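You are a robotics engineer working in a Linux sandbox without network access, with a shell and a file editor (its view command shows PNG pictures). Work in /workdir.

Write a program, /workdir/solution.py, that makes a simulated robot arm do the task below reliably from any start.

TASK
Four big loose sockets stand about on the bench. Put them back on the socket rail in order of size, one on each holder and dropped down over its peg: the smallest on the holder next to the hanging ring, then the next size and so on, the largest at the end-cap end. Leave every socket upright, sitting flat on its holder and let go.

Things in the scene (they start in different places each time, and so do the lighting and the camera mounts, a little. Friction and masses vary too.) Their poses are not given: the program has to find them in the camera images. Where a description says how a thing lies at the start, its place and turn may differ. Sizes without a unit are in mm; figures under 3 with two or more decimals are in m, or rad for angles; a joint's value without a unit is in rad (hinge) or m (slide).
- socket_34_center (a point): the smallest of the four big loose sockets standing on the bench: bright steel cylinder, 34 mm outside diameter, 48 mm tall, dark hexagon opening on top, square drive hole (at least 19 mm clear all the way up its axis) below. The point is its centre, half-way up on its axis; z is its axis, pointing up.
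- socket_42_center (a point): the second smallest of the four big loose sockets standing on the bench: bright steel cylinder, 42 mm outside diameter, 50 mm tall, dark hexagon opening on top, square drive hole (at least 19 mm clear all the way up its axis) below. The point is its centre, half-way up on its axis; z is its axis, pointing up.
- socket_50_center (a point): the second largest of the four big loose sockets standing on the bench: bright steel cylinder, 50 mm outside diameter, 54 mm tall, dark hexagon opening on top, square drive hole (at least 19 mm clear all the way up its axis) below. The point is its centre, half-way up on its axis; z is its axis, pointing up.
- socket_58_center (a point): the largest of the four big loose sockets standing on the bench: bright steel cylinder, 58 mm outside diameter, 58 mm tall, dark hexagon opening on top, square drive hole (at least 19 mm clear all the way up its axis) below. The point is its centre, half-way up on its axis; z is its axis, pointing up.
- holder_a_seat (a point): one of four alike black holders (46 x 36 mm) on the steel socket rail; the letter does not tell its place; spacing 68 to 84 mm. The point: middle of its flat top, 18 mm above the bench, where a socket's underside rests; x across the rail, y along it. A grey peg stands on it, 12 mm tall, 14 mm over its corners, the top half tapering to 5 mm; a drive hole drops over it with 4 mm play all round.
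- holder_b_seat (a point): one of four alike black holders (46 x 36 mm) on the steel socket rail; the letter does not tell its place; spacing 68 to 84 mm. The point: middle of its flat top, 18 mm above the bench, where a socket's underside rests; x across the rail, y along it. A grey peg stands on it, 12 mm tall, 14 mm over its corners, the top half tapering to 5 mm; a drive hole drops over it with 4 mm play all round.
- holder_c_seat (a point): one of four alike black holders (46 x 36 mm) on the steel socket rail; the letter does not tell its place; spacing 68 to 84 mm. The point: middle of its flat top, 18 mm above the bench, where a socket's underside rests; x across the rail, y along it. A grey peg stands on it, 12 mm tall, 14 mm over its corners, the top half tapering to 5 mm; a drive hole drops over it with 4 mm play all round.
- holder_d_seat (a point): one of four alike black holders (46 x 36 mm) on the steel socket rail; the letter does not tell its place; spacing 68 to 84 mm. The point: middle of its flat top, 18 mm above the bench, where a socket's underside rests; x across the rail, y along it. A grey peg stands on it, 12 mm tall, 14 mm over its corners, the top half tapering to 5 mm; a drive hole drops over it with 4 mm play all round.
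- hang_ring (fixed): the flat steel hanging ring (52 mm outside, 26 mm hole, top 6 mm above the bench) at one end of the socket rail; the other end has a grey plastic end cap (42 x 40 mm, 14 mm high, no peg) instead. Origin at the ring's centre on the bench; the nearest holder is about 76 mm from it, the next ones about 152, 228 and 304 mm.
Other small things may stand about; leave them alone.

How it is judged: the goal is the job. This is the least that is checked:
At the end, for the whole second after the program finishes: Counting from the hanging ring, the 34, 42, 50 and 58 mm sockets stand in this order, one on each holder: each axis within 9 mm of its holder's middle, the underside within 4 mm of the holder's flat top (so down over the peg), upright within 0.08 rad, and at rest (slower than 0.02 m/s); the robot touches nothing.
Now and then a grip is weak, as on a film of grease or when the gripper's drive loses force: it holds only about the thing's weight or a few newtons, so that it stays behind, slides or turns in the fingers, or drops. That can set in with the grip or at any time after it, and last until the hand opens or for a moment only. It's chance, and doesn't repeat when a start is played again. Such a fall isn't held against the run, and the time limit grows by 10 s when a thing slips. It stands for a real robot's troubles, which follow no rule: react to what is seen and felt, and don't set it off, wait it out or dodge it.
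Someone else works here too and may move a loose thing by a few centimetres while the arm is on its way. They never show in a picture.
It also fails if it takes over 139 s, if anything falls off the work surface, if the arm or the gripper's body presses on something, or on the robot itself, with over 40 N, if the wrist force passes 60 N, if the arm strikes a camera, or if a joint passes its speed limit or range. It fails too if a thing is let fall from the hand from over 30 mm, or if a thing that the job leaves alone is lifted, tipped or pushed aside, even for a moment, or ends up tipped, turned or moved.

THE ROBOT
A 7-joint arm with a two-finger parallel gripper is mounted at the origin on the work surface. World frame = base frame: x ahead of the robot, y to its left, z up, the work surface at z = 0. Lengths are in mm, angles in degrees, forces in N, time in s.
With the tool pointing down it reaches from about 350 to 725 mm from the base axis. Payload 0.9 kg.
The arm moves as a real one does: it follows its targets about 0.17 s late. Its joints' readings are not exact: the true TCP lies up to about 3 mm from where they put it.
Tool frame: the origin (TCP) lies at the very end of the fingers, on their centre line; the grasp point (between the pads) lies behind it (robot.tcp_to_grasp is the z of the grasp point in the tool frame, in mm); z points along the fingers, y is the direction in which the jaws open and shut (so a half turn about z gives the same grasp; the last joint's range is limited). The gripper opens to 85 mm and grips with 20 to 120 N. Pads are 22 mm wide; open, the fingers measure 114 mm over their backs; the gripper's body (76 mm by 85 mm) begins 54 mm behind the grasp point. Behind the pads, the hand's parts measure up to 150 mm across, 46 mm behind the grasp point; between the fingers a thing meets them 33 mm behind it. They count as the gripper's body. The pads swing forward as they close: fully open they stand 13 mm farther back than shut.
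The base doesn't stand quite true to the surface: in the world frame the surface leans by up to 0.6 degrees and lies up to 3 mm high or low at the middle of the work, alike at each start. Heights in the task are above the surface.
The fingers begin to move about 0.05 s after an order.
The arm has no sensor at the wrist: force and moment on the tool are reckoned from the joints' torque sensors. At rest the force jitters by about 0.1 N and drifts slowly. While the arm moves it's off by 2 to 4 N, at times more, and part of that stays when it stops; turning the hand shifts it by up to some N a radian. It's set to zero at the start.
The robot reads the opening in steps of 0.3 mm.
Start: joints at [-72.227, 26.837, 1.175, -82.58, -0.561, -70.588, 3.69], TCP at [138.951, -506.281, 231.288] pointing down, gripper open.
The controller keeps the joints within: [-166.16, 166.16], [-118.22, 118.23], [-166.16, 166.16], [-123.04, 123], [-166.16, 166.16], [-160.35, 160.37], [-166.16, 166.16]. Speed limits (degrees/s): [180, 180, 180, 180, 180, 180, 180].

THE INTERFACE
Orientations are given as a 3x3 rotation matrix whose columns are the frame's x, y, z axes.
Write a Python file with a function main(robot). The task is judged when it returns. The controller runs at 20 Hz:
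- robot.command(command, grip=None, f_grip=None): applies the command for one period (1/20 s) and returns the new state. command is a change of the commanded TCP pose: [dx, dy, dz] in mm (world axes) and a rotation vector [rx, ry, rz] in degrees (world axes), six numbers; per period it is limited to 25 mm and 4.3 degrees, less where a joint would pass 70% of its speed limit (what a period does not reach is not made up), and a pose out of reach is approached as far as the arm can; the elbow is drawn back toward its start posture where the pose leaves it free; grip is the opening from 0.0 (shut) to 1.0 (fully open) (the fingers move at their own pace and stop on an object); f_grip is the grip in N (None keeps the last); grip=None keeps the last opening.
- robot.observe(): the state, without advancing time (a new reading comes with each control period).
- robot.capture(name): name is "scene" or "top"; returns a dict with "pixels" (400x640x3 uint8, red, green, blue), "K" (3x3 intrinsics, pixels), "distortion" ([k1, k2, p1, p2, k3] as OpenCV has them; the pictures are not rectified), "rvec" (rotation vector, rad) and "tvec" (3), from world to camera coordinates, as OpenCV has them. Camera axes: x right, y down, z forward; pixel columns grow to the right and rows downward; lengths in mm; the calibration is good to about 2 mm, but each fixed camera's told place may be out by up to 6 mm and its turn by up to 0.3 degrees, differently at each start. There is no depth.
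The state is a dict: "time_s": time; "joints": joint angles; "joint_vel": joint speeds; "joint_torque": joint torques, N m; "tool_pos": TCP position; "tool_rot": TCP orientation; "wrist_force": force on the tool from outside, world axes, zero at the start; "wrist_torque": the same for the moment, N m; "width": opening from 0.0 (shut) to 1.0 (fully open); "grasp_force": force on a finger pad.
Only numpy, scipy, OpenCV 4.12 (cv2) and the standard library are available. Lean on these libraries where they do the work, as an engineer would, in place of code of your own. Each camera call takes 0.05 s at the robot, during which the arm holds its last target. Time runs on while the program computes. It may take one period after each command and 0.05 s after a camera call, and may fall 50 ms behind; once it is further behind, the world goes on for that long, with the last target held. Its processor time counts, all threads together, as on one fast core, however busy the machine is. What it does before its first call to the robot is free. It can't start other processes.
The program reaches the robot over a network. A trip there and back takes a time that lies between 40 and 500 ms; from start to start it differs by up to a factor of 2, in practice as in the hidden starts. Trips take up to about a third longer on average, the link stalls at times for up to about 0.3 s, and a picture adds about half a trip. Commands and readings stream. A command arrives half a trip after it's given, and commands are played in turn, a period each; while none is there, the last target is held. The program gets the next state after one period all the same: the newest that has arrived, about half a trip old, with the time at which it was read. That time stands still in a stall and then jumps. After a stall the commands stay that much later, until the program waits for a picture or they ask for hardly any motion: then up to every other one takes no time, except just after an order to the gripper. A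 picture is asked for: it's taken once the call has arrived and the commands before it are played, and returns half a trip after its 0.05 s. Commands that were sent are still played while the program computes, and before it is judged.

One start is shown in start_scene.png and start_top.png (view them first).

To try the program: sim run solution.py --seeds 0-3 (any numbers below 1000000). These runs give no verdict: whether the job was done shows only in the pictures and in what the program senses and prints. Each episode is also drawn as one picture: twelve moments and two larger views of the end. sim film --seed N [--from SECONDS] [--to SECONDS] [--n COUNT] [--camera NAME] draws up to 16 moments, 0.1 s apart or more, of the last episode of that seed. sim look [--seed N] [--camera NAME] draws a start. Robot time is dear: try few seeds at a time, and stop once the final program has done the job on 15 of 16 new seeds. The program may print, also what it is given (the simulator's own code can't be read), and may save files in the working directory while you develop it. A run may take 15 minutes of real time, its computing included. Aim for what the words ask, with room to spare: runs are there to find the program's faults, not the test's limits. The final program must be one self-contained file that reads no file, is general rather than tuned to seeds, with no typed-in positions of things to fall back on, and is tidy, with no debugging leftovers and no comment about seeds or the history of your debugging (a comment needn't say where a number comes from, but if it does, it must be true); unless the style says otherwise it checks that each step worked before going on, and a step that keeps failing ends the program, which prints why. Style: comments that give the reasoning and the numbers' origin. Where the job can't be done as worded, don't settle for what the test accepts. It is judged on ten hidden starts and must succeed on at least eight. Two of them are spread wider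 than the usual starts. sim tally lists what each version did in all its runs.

View /workdir/start_scene.png

View /workdir/start_top.png

```bash
cd /workdir; ls -la; sim --help; sim run --help; sim look --help; sim film --help; nproc; python3 -V
```

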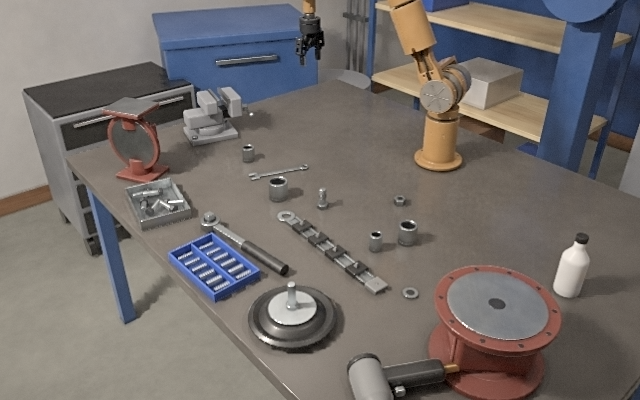

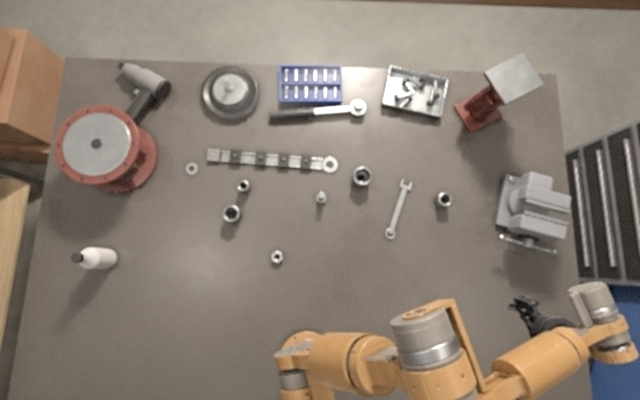

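```text
total 688
drwxr-xr-x  3 agent agent   4096 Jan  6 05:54 .
drwxr-xr-x 23 root  root    4096 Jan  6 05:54 ..
drwxr-xr-x  2 agent agent   4096 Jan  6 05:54 pics
-rw-r--r--  1 agent agent 357992 Jan  1  1970 start_scene.png
-rw-r--r--  1 agent agent 331537 Jan  1  1970 start_top.png
usage: sim [-h] {run,look,film,tally} ...

positional arguments:
  {run,look,film,tally}

options:
  -h, --help            show this help message and exit
usage: sim run [-h] [--seeds SEEDS] [--film] program

positional arguments:
  program

options:
  -h, --help     show this help message and exit
  --seeds SEEDS
  --film
usage: sim look [-h] [--seed SEED] [--camera CAMERA]

options:
  -h, --help       show this help message and exit
  --seed SEED
  --camera CAMERA
usage: sim film [-h] [--seed SEED] [--from START] [--to STOP] [--n N]
                [--camera CAMERA]

options:
  -h, --help       show this help message and exit
  --seed SEED
  --from START
  --to STOP
  --n N
  --camera CAMERA
4
Python 3.13.15
```

```bash
cd /workdir; mkdir -p d; cat > cap.py <<'E'
import numpy as np, pickle, os, time
def main(robot):
    s=robot.observe(); print(s, robot.tcp_to_grasp, [a for a in dir(robot) if a[0]!='_'])
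    out={}
    for n in ['top','scene']:
        out[n]=[robot.capture(n) for i in range(3)]
        c=out[n][0]; print(n,{k:v for k,v in c.items() if k!='pixels'}, robot.observe()['time_s'])
    k=len(os.listdir('/workdir/d'))
    pickle.dump(out,open('/workdir/d/c%d_%d.pkl'%(k,int(abs(out['top'][0]['tvec'][0])*1000)),'wb'))
E
sim run cap.py --seeds 0-1; ls d pics; sim look --seed 2; sim look --seed 2 --camera top; sim tally
```

```text
seed 0: ran (2.32 s)
  peaks (forces smoothed over 0.04 s; joint_speed as a share of its limit): {'wrist_N': 0.03, 'joint_speed': 0.0}
  printed:
    {'time_s': 0.0, 'joints': array([-72.22722669,  26.87489336,   1.17823315, -82.62691357,
            -0.5550419 , -70.58861256,   3.69018581]), 'joint_vel': array([-0.20884199, -0.09123025, -0.17670279,  0.00083612,  0.10148385,
            0.27140343,  0.01623679]), 'joint_torque': array([-3.01661514e-03, -2.16485336e+01, -9.49086259e-01,  8.18646706e+00,
           -4.85891627e-01, -1.87411513e-02,  4.04969982e-03]), 'tool_pos': array([ 138.89883025, -505.92866763,  230.67460876]), 'tool_rot': array([[ 2.64675278e-01, -9.64337540e-01, -3.26718476e-04],
           [-9.64336452e-01, -2.64675470e-01,  1.45023628e-03],
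           [-1.48499165e-03, -6.87751533e-05, -9.99998895e-01]]), 'wrist_force': array([0., 0., 0.]), 'wrist_torque': array([-0.00256587, -0.0016597 , -0.00385948]), 'grasp_force': 0.0, 'width': 0.9985128805620607} -18.700000000000003 ['MotionError', 'capture', 'command', 'observe', 'tcp_to_grasp']
    top {'K': array([[373.16944934,   0.        , 317.29775306],
           [  0.        , 373.16944934, 193.21857411],
           [  0.        ,   0.        ,   1.        ]]), 'distortion': array([0.00708473, 0.        , 0.        , 0.        , 0.        ]), 'rvec': array([ 2.08972237, -2.14483556,  0.22297628]), 'tvec': array([1.07998557e+00, 5.06463203e+02, 1.08822114e+03])} 0.45
    scene {'K': array([[542.09896545,   0.        , 327.23173948],
           [  0.        , 542.09896545, 191.21334281],
           [  0.        ,   0.        ,   1.        ]]), 'distortion': array([-0.02340774,  0.        ,  0.        ,  0.        ,  0.        ]), 'rvec': array([ 0.88214362,  2.32853427, -1.27488862]), 'tvec': array([ 362.96270117, -142.58623677, 1848.53869732])} 0.9667
seed 1: ran (2.09 s, 0.06 s of it while the program computed)
  peaks (forces smoothed over 0.04 s; joint_speed as a share of its limit): {'wrist_N': 0.03, 'joint_speed': 0.0}
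  printed:
    {'time_s': 0.0, 'joints': array([-72.227006  ,  26.87509562,   1.17792538, -82.62713325,
            -0.55497956, -70.58802882,   3.6897496 ]), 'joint_vel': array([-0.17830399, -0.01367468,  0.22172464,  0.18149739,  0.12769787,
            0.11288741,  0.07606628]), 'joint_torque': array([-2.42722799e-03, -2.16441480e+01, -9.46977941e-01,  8.19168763e+00,
           -4.81984990e-01, -1.70567736e-02,  3.98103311e-03]), 'tool_pos': array([ 138.89895685, -505.92969356,  230.67169574]), 'tool_rot': array([[ 2.64681395e-01, -9.64335861e-01, -3.27055314e-04],
           [-9.64334777e-01, -2.64681589e-01,  1.44718734e-03],
           [-1.48214017e-03, -6.76527522e-05, -9.99998899e-01]]), 'wrist_force': array([0., 0., 0.]), 'wrist_torque': array([ 0.00380857, -0.00871384,  0.00257808]), 'grasp_force': 0.0, 'width': 0.9985128805620607} -18.700000000000003 ['MotionError', 'capture', 'command', 'observe', 'tcp_to_grasp']
    top {'K': array([[373.16944934,   0.        , 317.29775306],
           [  0.        , 373.16944934, 193.21857411],
           [  0.        ,   0.        ,   1.        ]]), 'distortion': array([0.00708473, 0.        , 0.        , 0.        , 0.        ]), 'rvec': array([ 2.06640017, -2.15372836,  0.22495598]), 'tvec': array([  23.62594508,  501.7964905 , 1108.32695569])} 0.4083
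    scene {'K': array([[542.09896545,   0.        , 327.23173948],
           [  0.        , 542.09896545, 191.21334281],
           [  0.        ,   0.        ,   1.        ]]), 'distortion': array([-0.02340774,  0.        ,  0.        ,  0.        ,  0.        ]), 'rvec': array([ 0.89691774,  2.31046357, -1.27942562]), 'tvec': array([ 356.38254115, -154.60105226, 1821.75546633])} 0.775
2 run
d:
c0_23625.pkl
c1_1079.pkl

pics:
picture: /workdir/pics/look_1.png
picture: /workdir/pics/look_2.png
version 1, cap.py: 2 runs, on seeds 0-1; peak wrist force 0 N, highest fall 0 mm, largest shift of a thing to be left alone 0 mm
The program as it stands hasn't run.
```

```bash
cd /workdir; cat > v.py <<'E'
import pickle,cv2,numpy as np,glob
for i,f in enumerate(sorted(glob.glob('d/c*.pkl'))):
    d=pickle.load(open(f,'rb'))
    for n in d:
        c=d[n][0]; R=cv2.Rodrigues(c['rvec'])[0]; print(n,-R.T@c['tvec'], np.std(d[n][0]['pixels'].astype(float)-d[n][1]['pixels']))
    t=d['top'][0]['pixels'][110:300,150:490]; s=d['scene'][0]['pixels'][120:310,170:510]
    cv2.imwrite(f'v{i}.png',cv2.resize(np.vstack([t,s]),None,fx=4,fy=4,interpolation=cv2.INTER_CUBIC)[...,::-1])
E
python3 v.py; python3 -c "import matplotlib"
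```

View /workdir/v0.png

View /workdir/v1.png

View /workdir/pics/look_2.png

```text
top [ 258.88925915    9.21458596 1188.96509064] 2.428578643003688
scene [1360.17294164  959.81099861  835.70054199] 2.4762062538845737
top [ 276.46443826   -1.49138168 1168.0310708 ] 2.4540376429542596
scene [1357.25336747  981.46814221  873.9288616 ] 2.2334149807098007
Traceback (most recent call last):
  File "<string>", line 1, in <module>
    import matplotlib
ModuleNotFoundError: No module named 'matplotlib'
```

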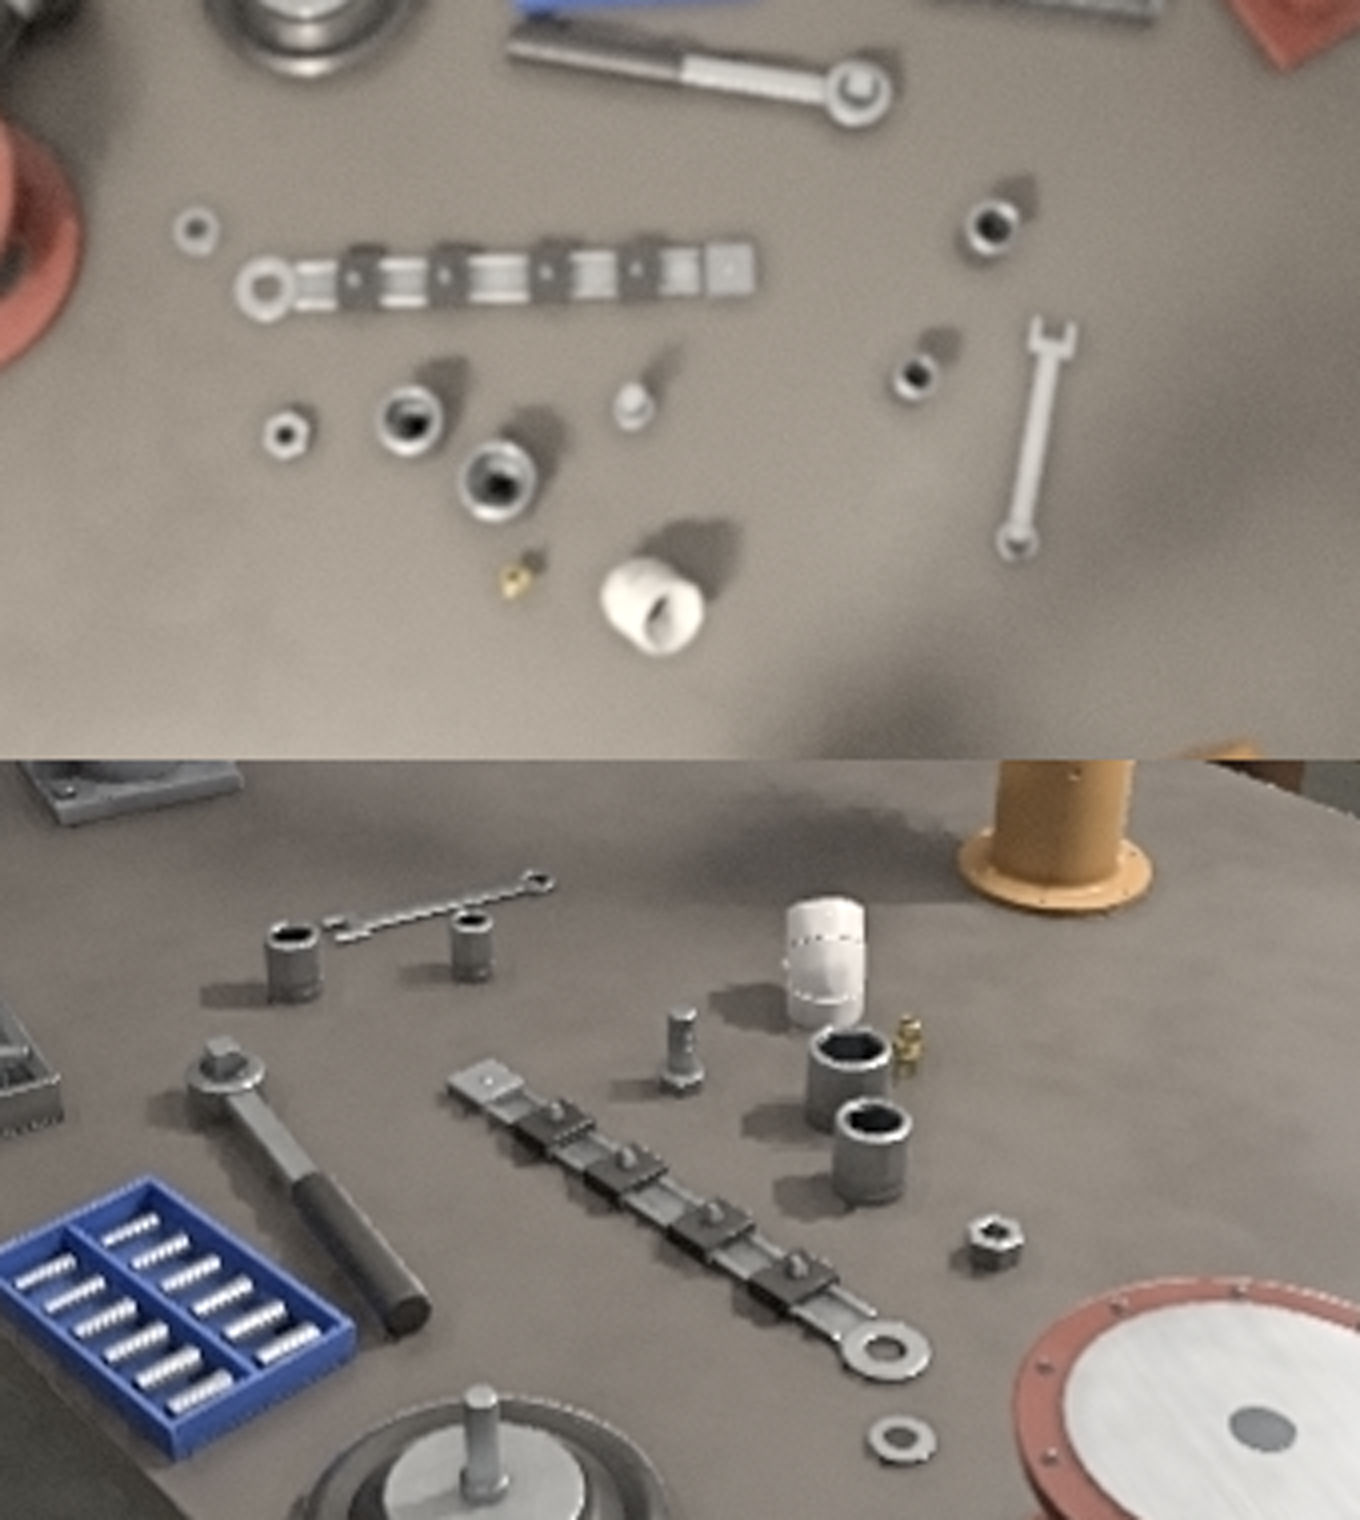

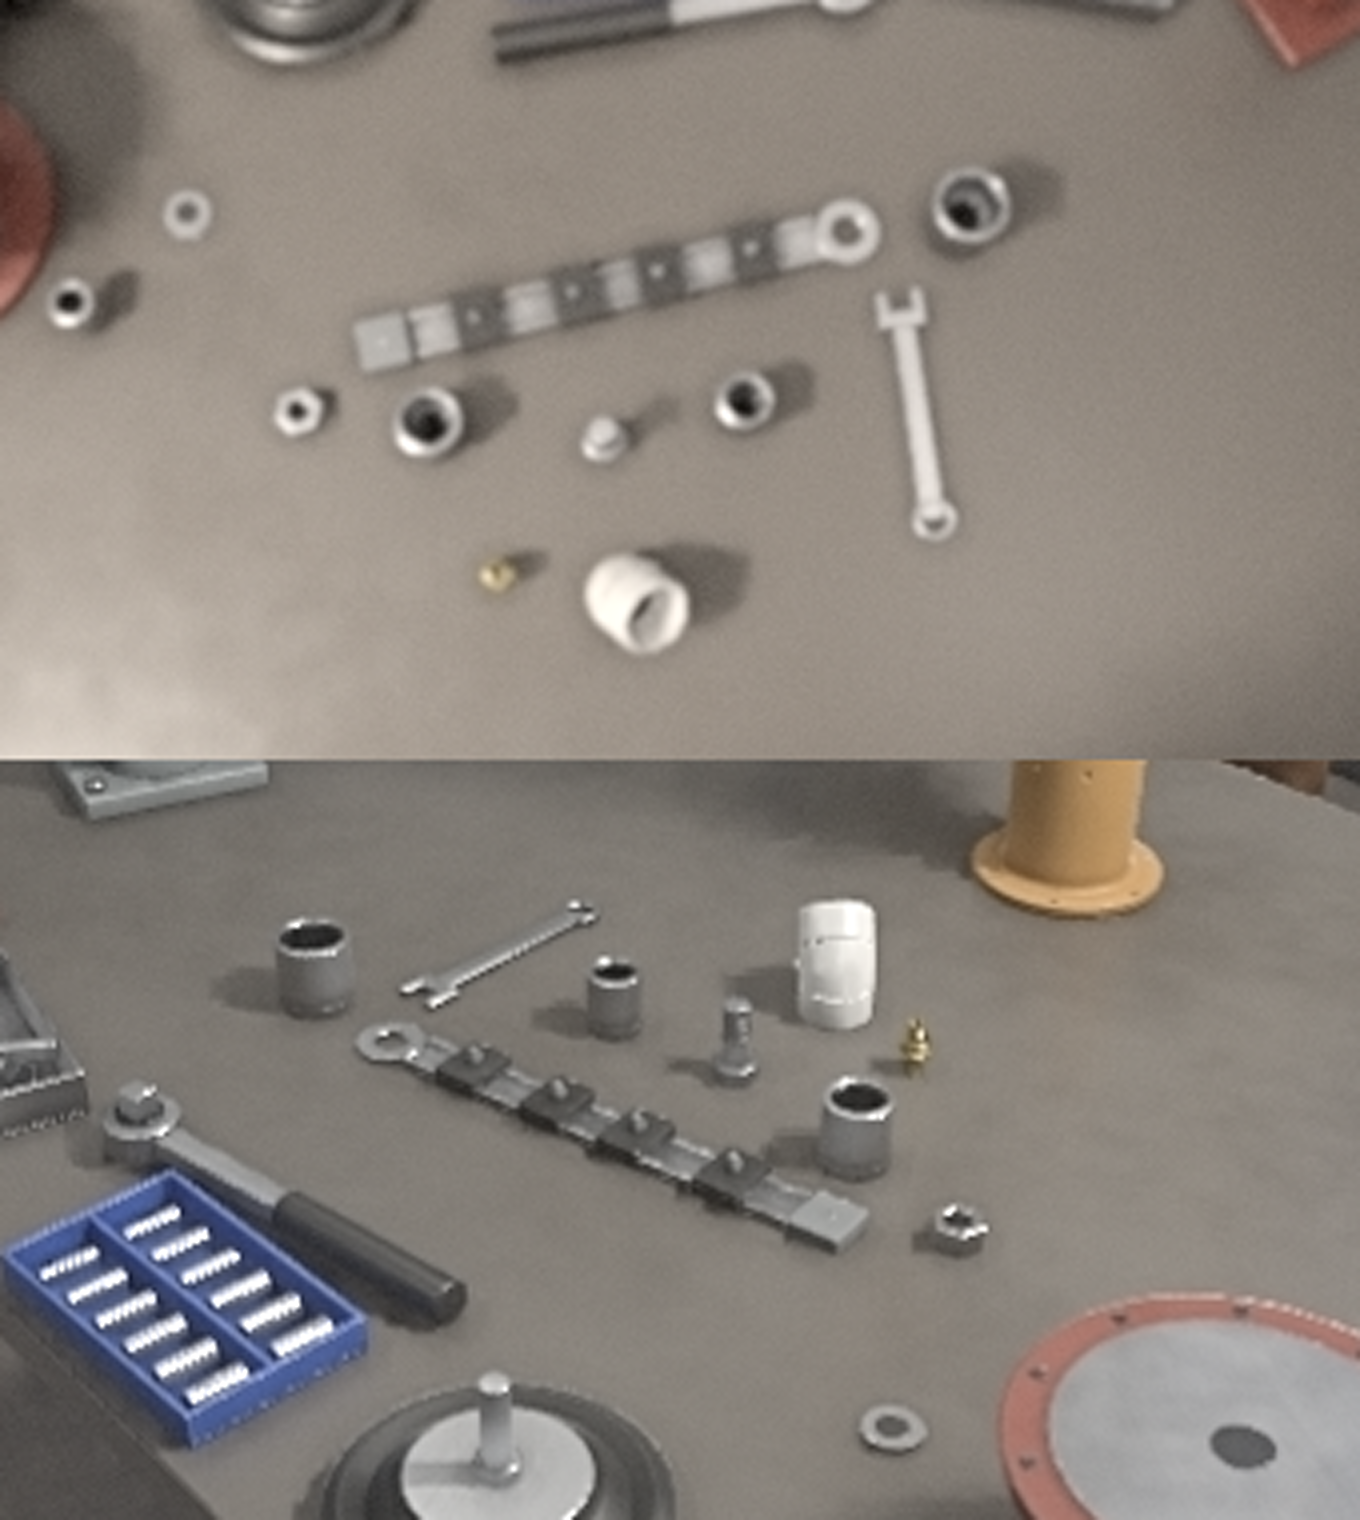

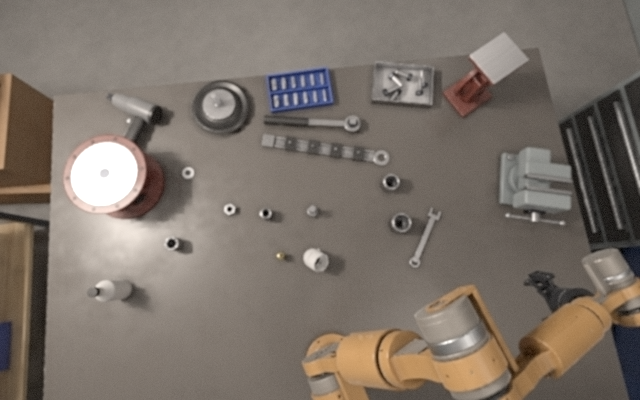

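```bash
cd /workdir; for s in $(seq 3 26); do sim look --seed $s --camera top; done | tail -1; python3 -c "
import cv2,numpy as np
ims=[cv2.imread(f'pics/look_{i}.png')[60:330,90:570] for i in range(3,27)]
for k in range(2):
  cv2.imwrite(f'm{k}.png',np.vstack([np.hstack(ims[k*12+r*3:k*12+r*3+3]) for r in range(4)]))
"
```

View /workdir/m0.png

View /workdir/m1.png

```text
picture: /workdir/pics/look_26.png
```

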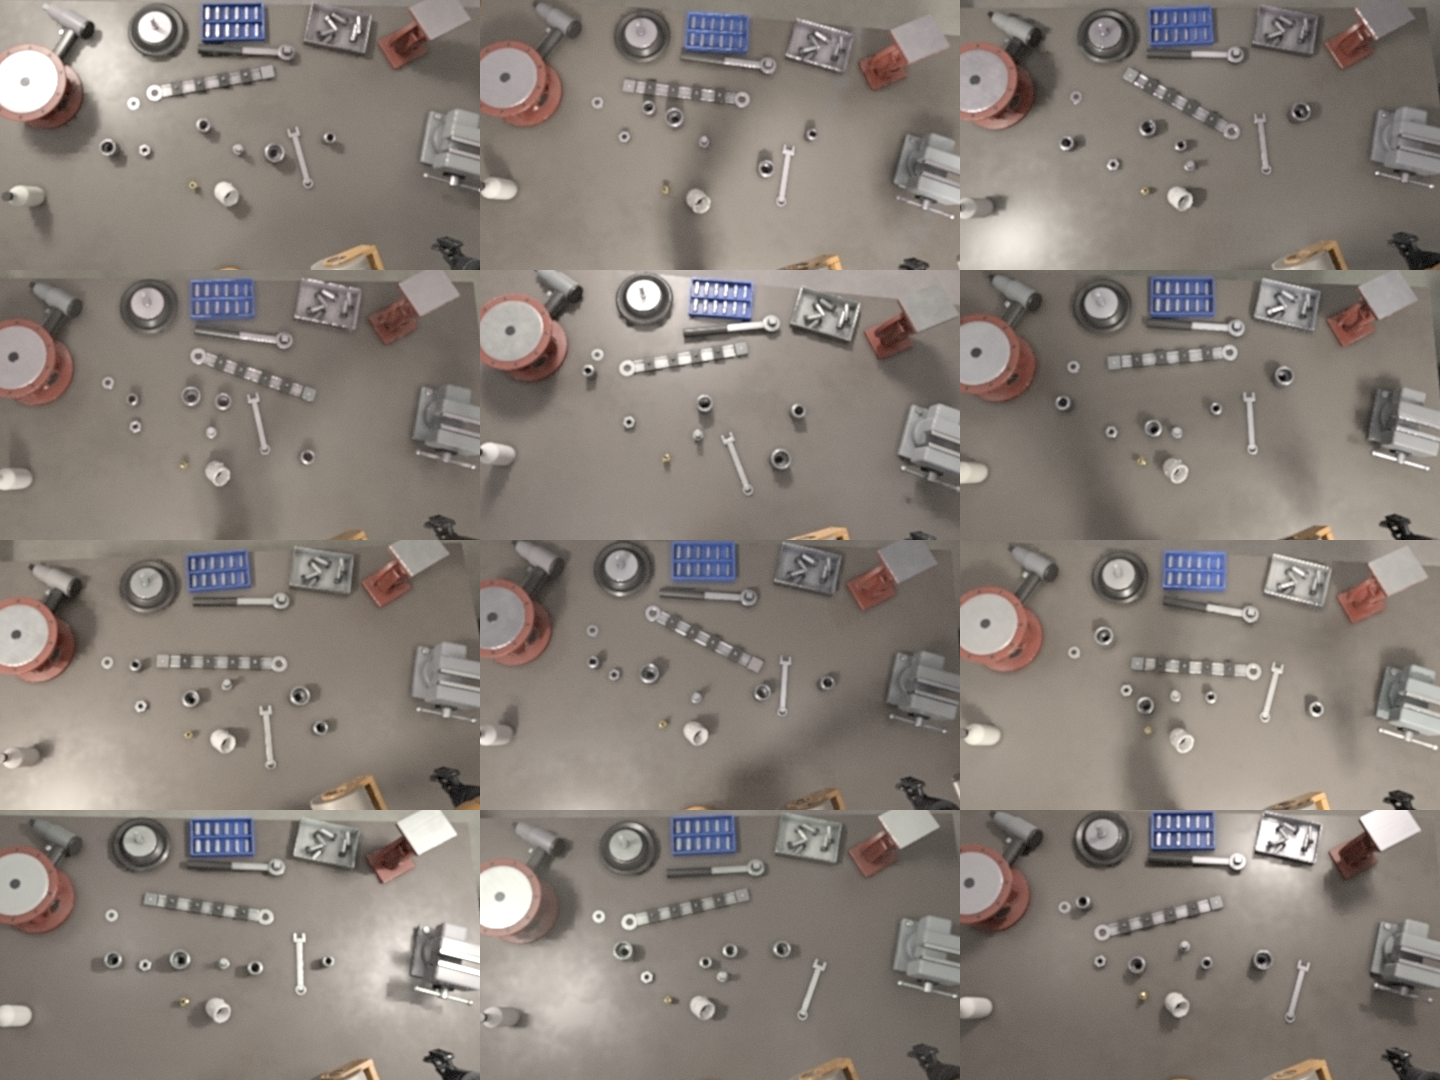

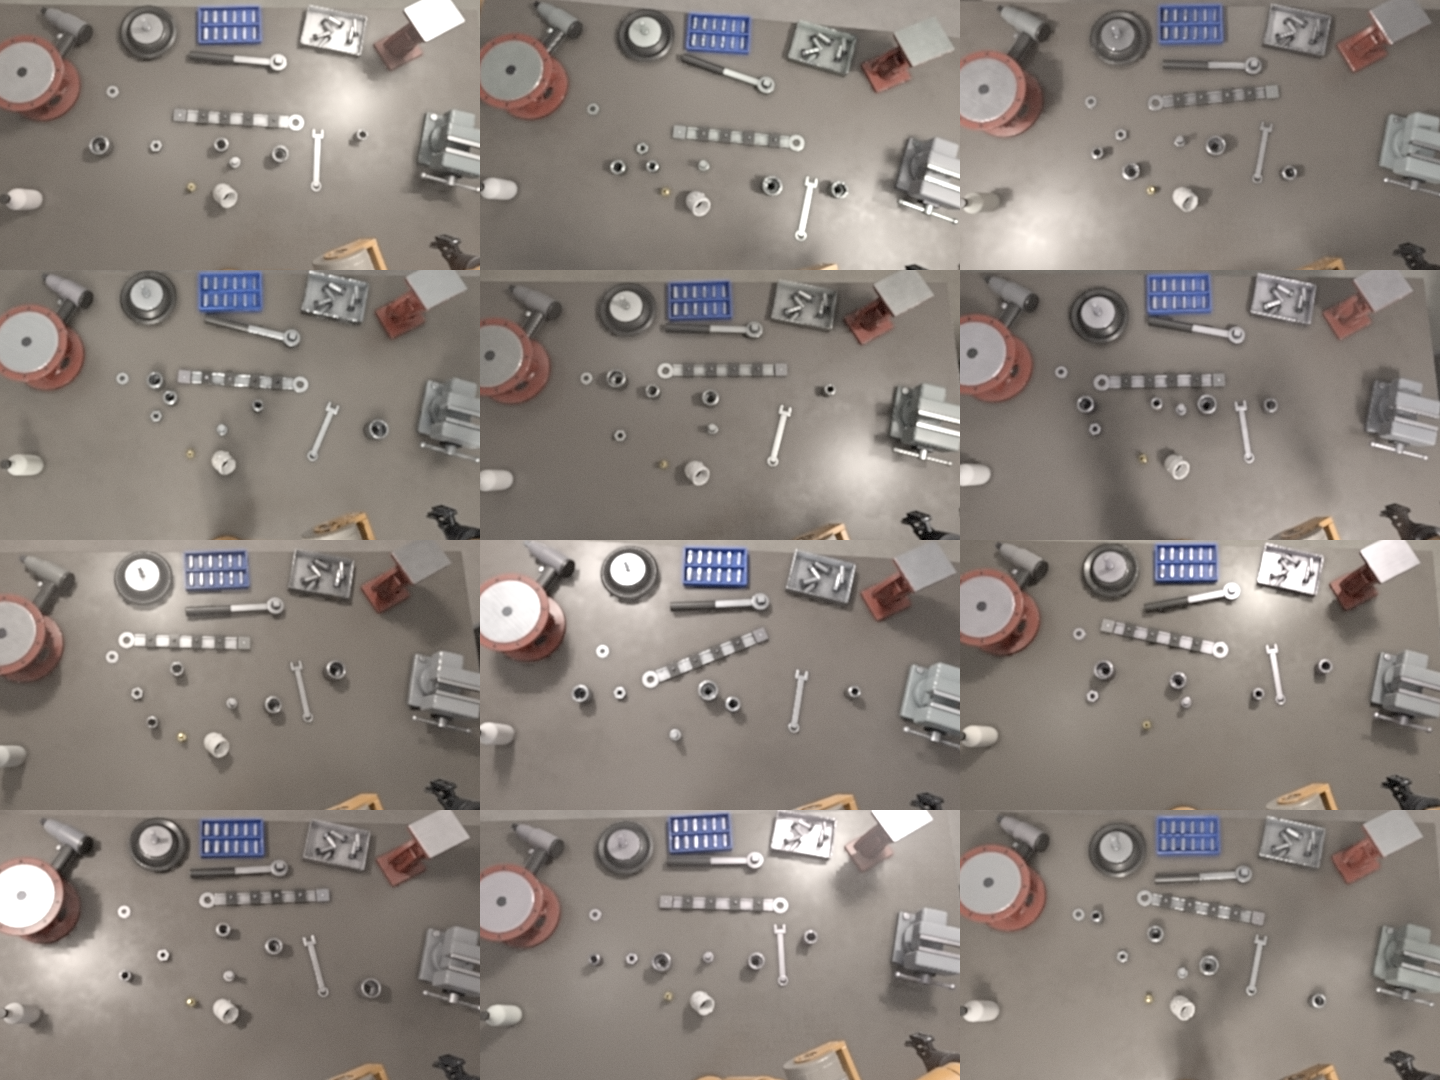

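```bash
cd /workdir; sim look --camera foo; cat > cap.py <<'E'
import numpy as np, pickle, os, time
def main(robot):
    out={n:[robot.capture(n)] for n in ['top','scene']}
    k=int(abs(out['top'][0]['tvec'][0])*1000)
    print(k)
    pickle.dump(out,open('/workdir/d/s_%d.pkl'%k,'wb'))
E
sim run cap.py --seeds 2-21 > cap.log; python3 - <<'E'
import re,os
t=open('cap.log').read()
for s,k in re.findall(r'seed (\d+):.*?printed:\s+(\d+)',t,re.S): os.rename(f'd/s_{k}.pkl',f'd/seed{int(s):02d}.pkl')
os.rename('d/c1_1079.pkl','d/seed00.pkl');os.rename('d/c0_23625.pkl','d/seed01.pkl')
E
grep ran cap.log | tr '\n' ' '; ls d pics
```

```text
seed 2: ran (1.68 s) seed 3: ran (1.61 s) seed 4: ran (1.58 s) seed 5: ran (1.7 s) seed 6: ran (1.61 s) seed 7: ran (1.62 s) seed 8: ran (1.57 s) seed 9: ran (1.55 s) seed 10: ran (1.53 s) seed 11: ran (1.54 s) seed 12: ran (1.57 s) seed 13: ran (1.56 s) seed 14: ran (1.58 s) seed 15: ran (1.57 s) seed 16: ran (1.57 s) seed 17: ran (1.55 s) seed 18: ran (1.59 s) seed 19: ran (1.69 s) seed 20: ran (1.6 s) seed 21: ran (1.52 s) d:
seed00.pkl
seed01.pkl
seed02.pkl
seed03.pkl
seed04.pkl
seed05.pkl
seed06.pkl
seed07.pkl
seed08.pkl
seed09.pkl
seed10.pkl
seed11.pkl
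seed12.pkl
seed13.pkl
seed14.pkl
seed15.pkl
seed16.pkl
seed17.pkl
seed18.pkl
seed19.pkl
seed20.pkl
seed21.pkl

pics:
look_1.png
look_10.png
look_11.png
look_12.png
look_13.png
look_14.png
look_15.png
look_16.png
look_17.png
look_18.png
look_19.png
look_2.png
look_20.png
look_21.png
look_22.png
look_23.png
look_24.png
look_25.png
look_26.png
look_3.png
look_4.png
look_5.png
look_6.png
look_7.png
look_8.png
look_9.png
refused: cameras: scene, top
```

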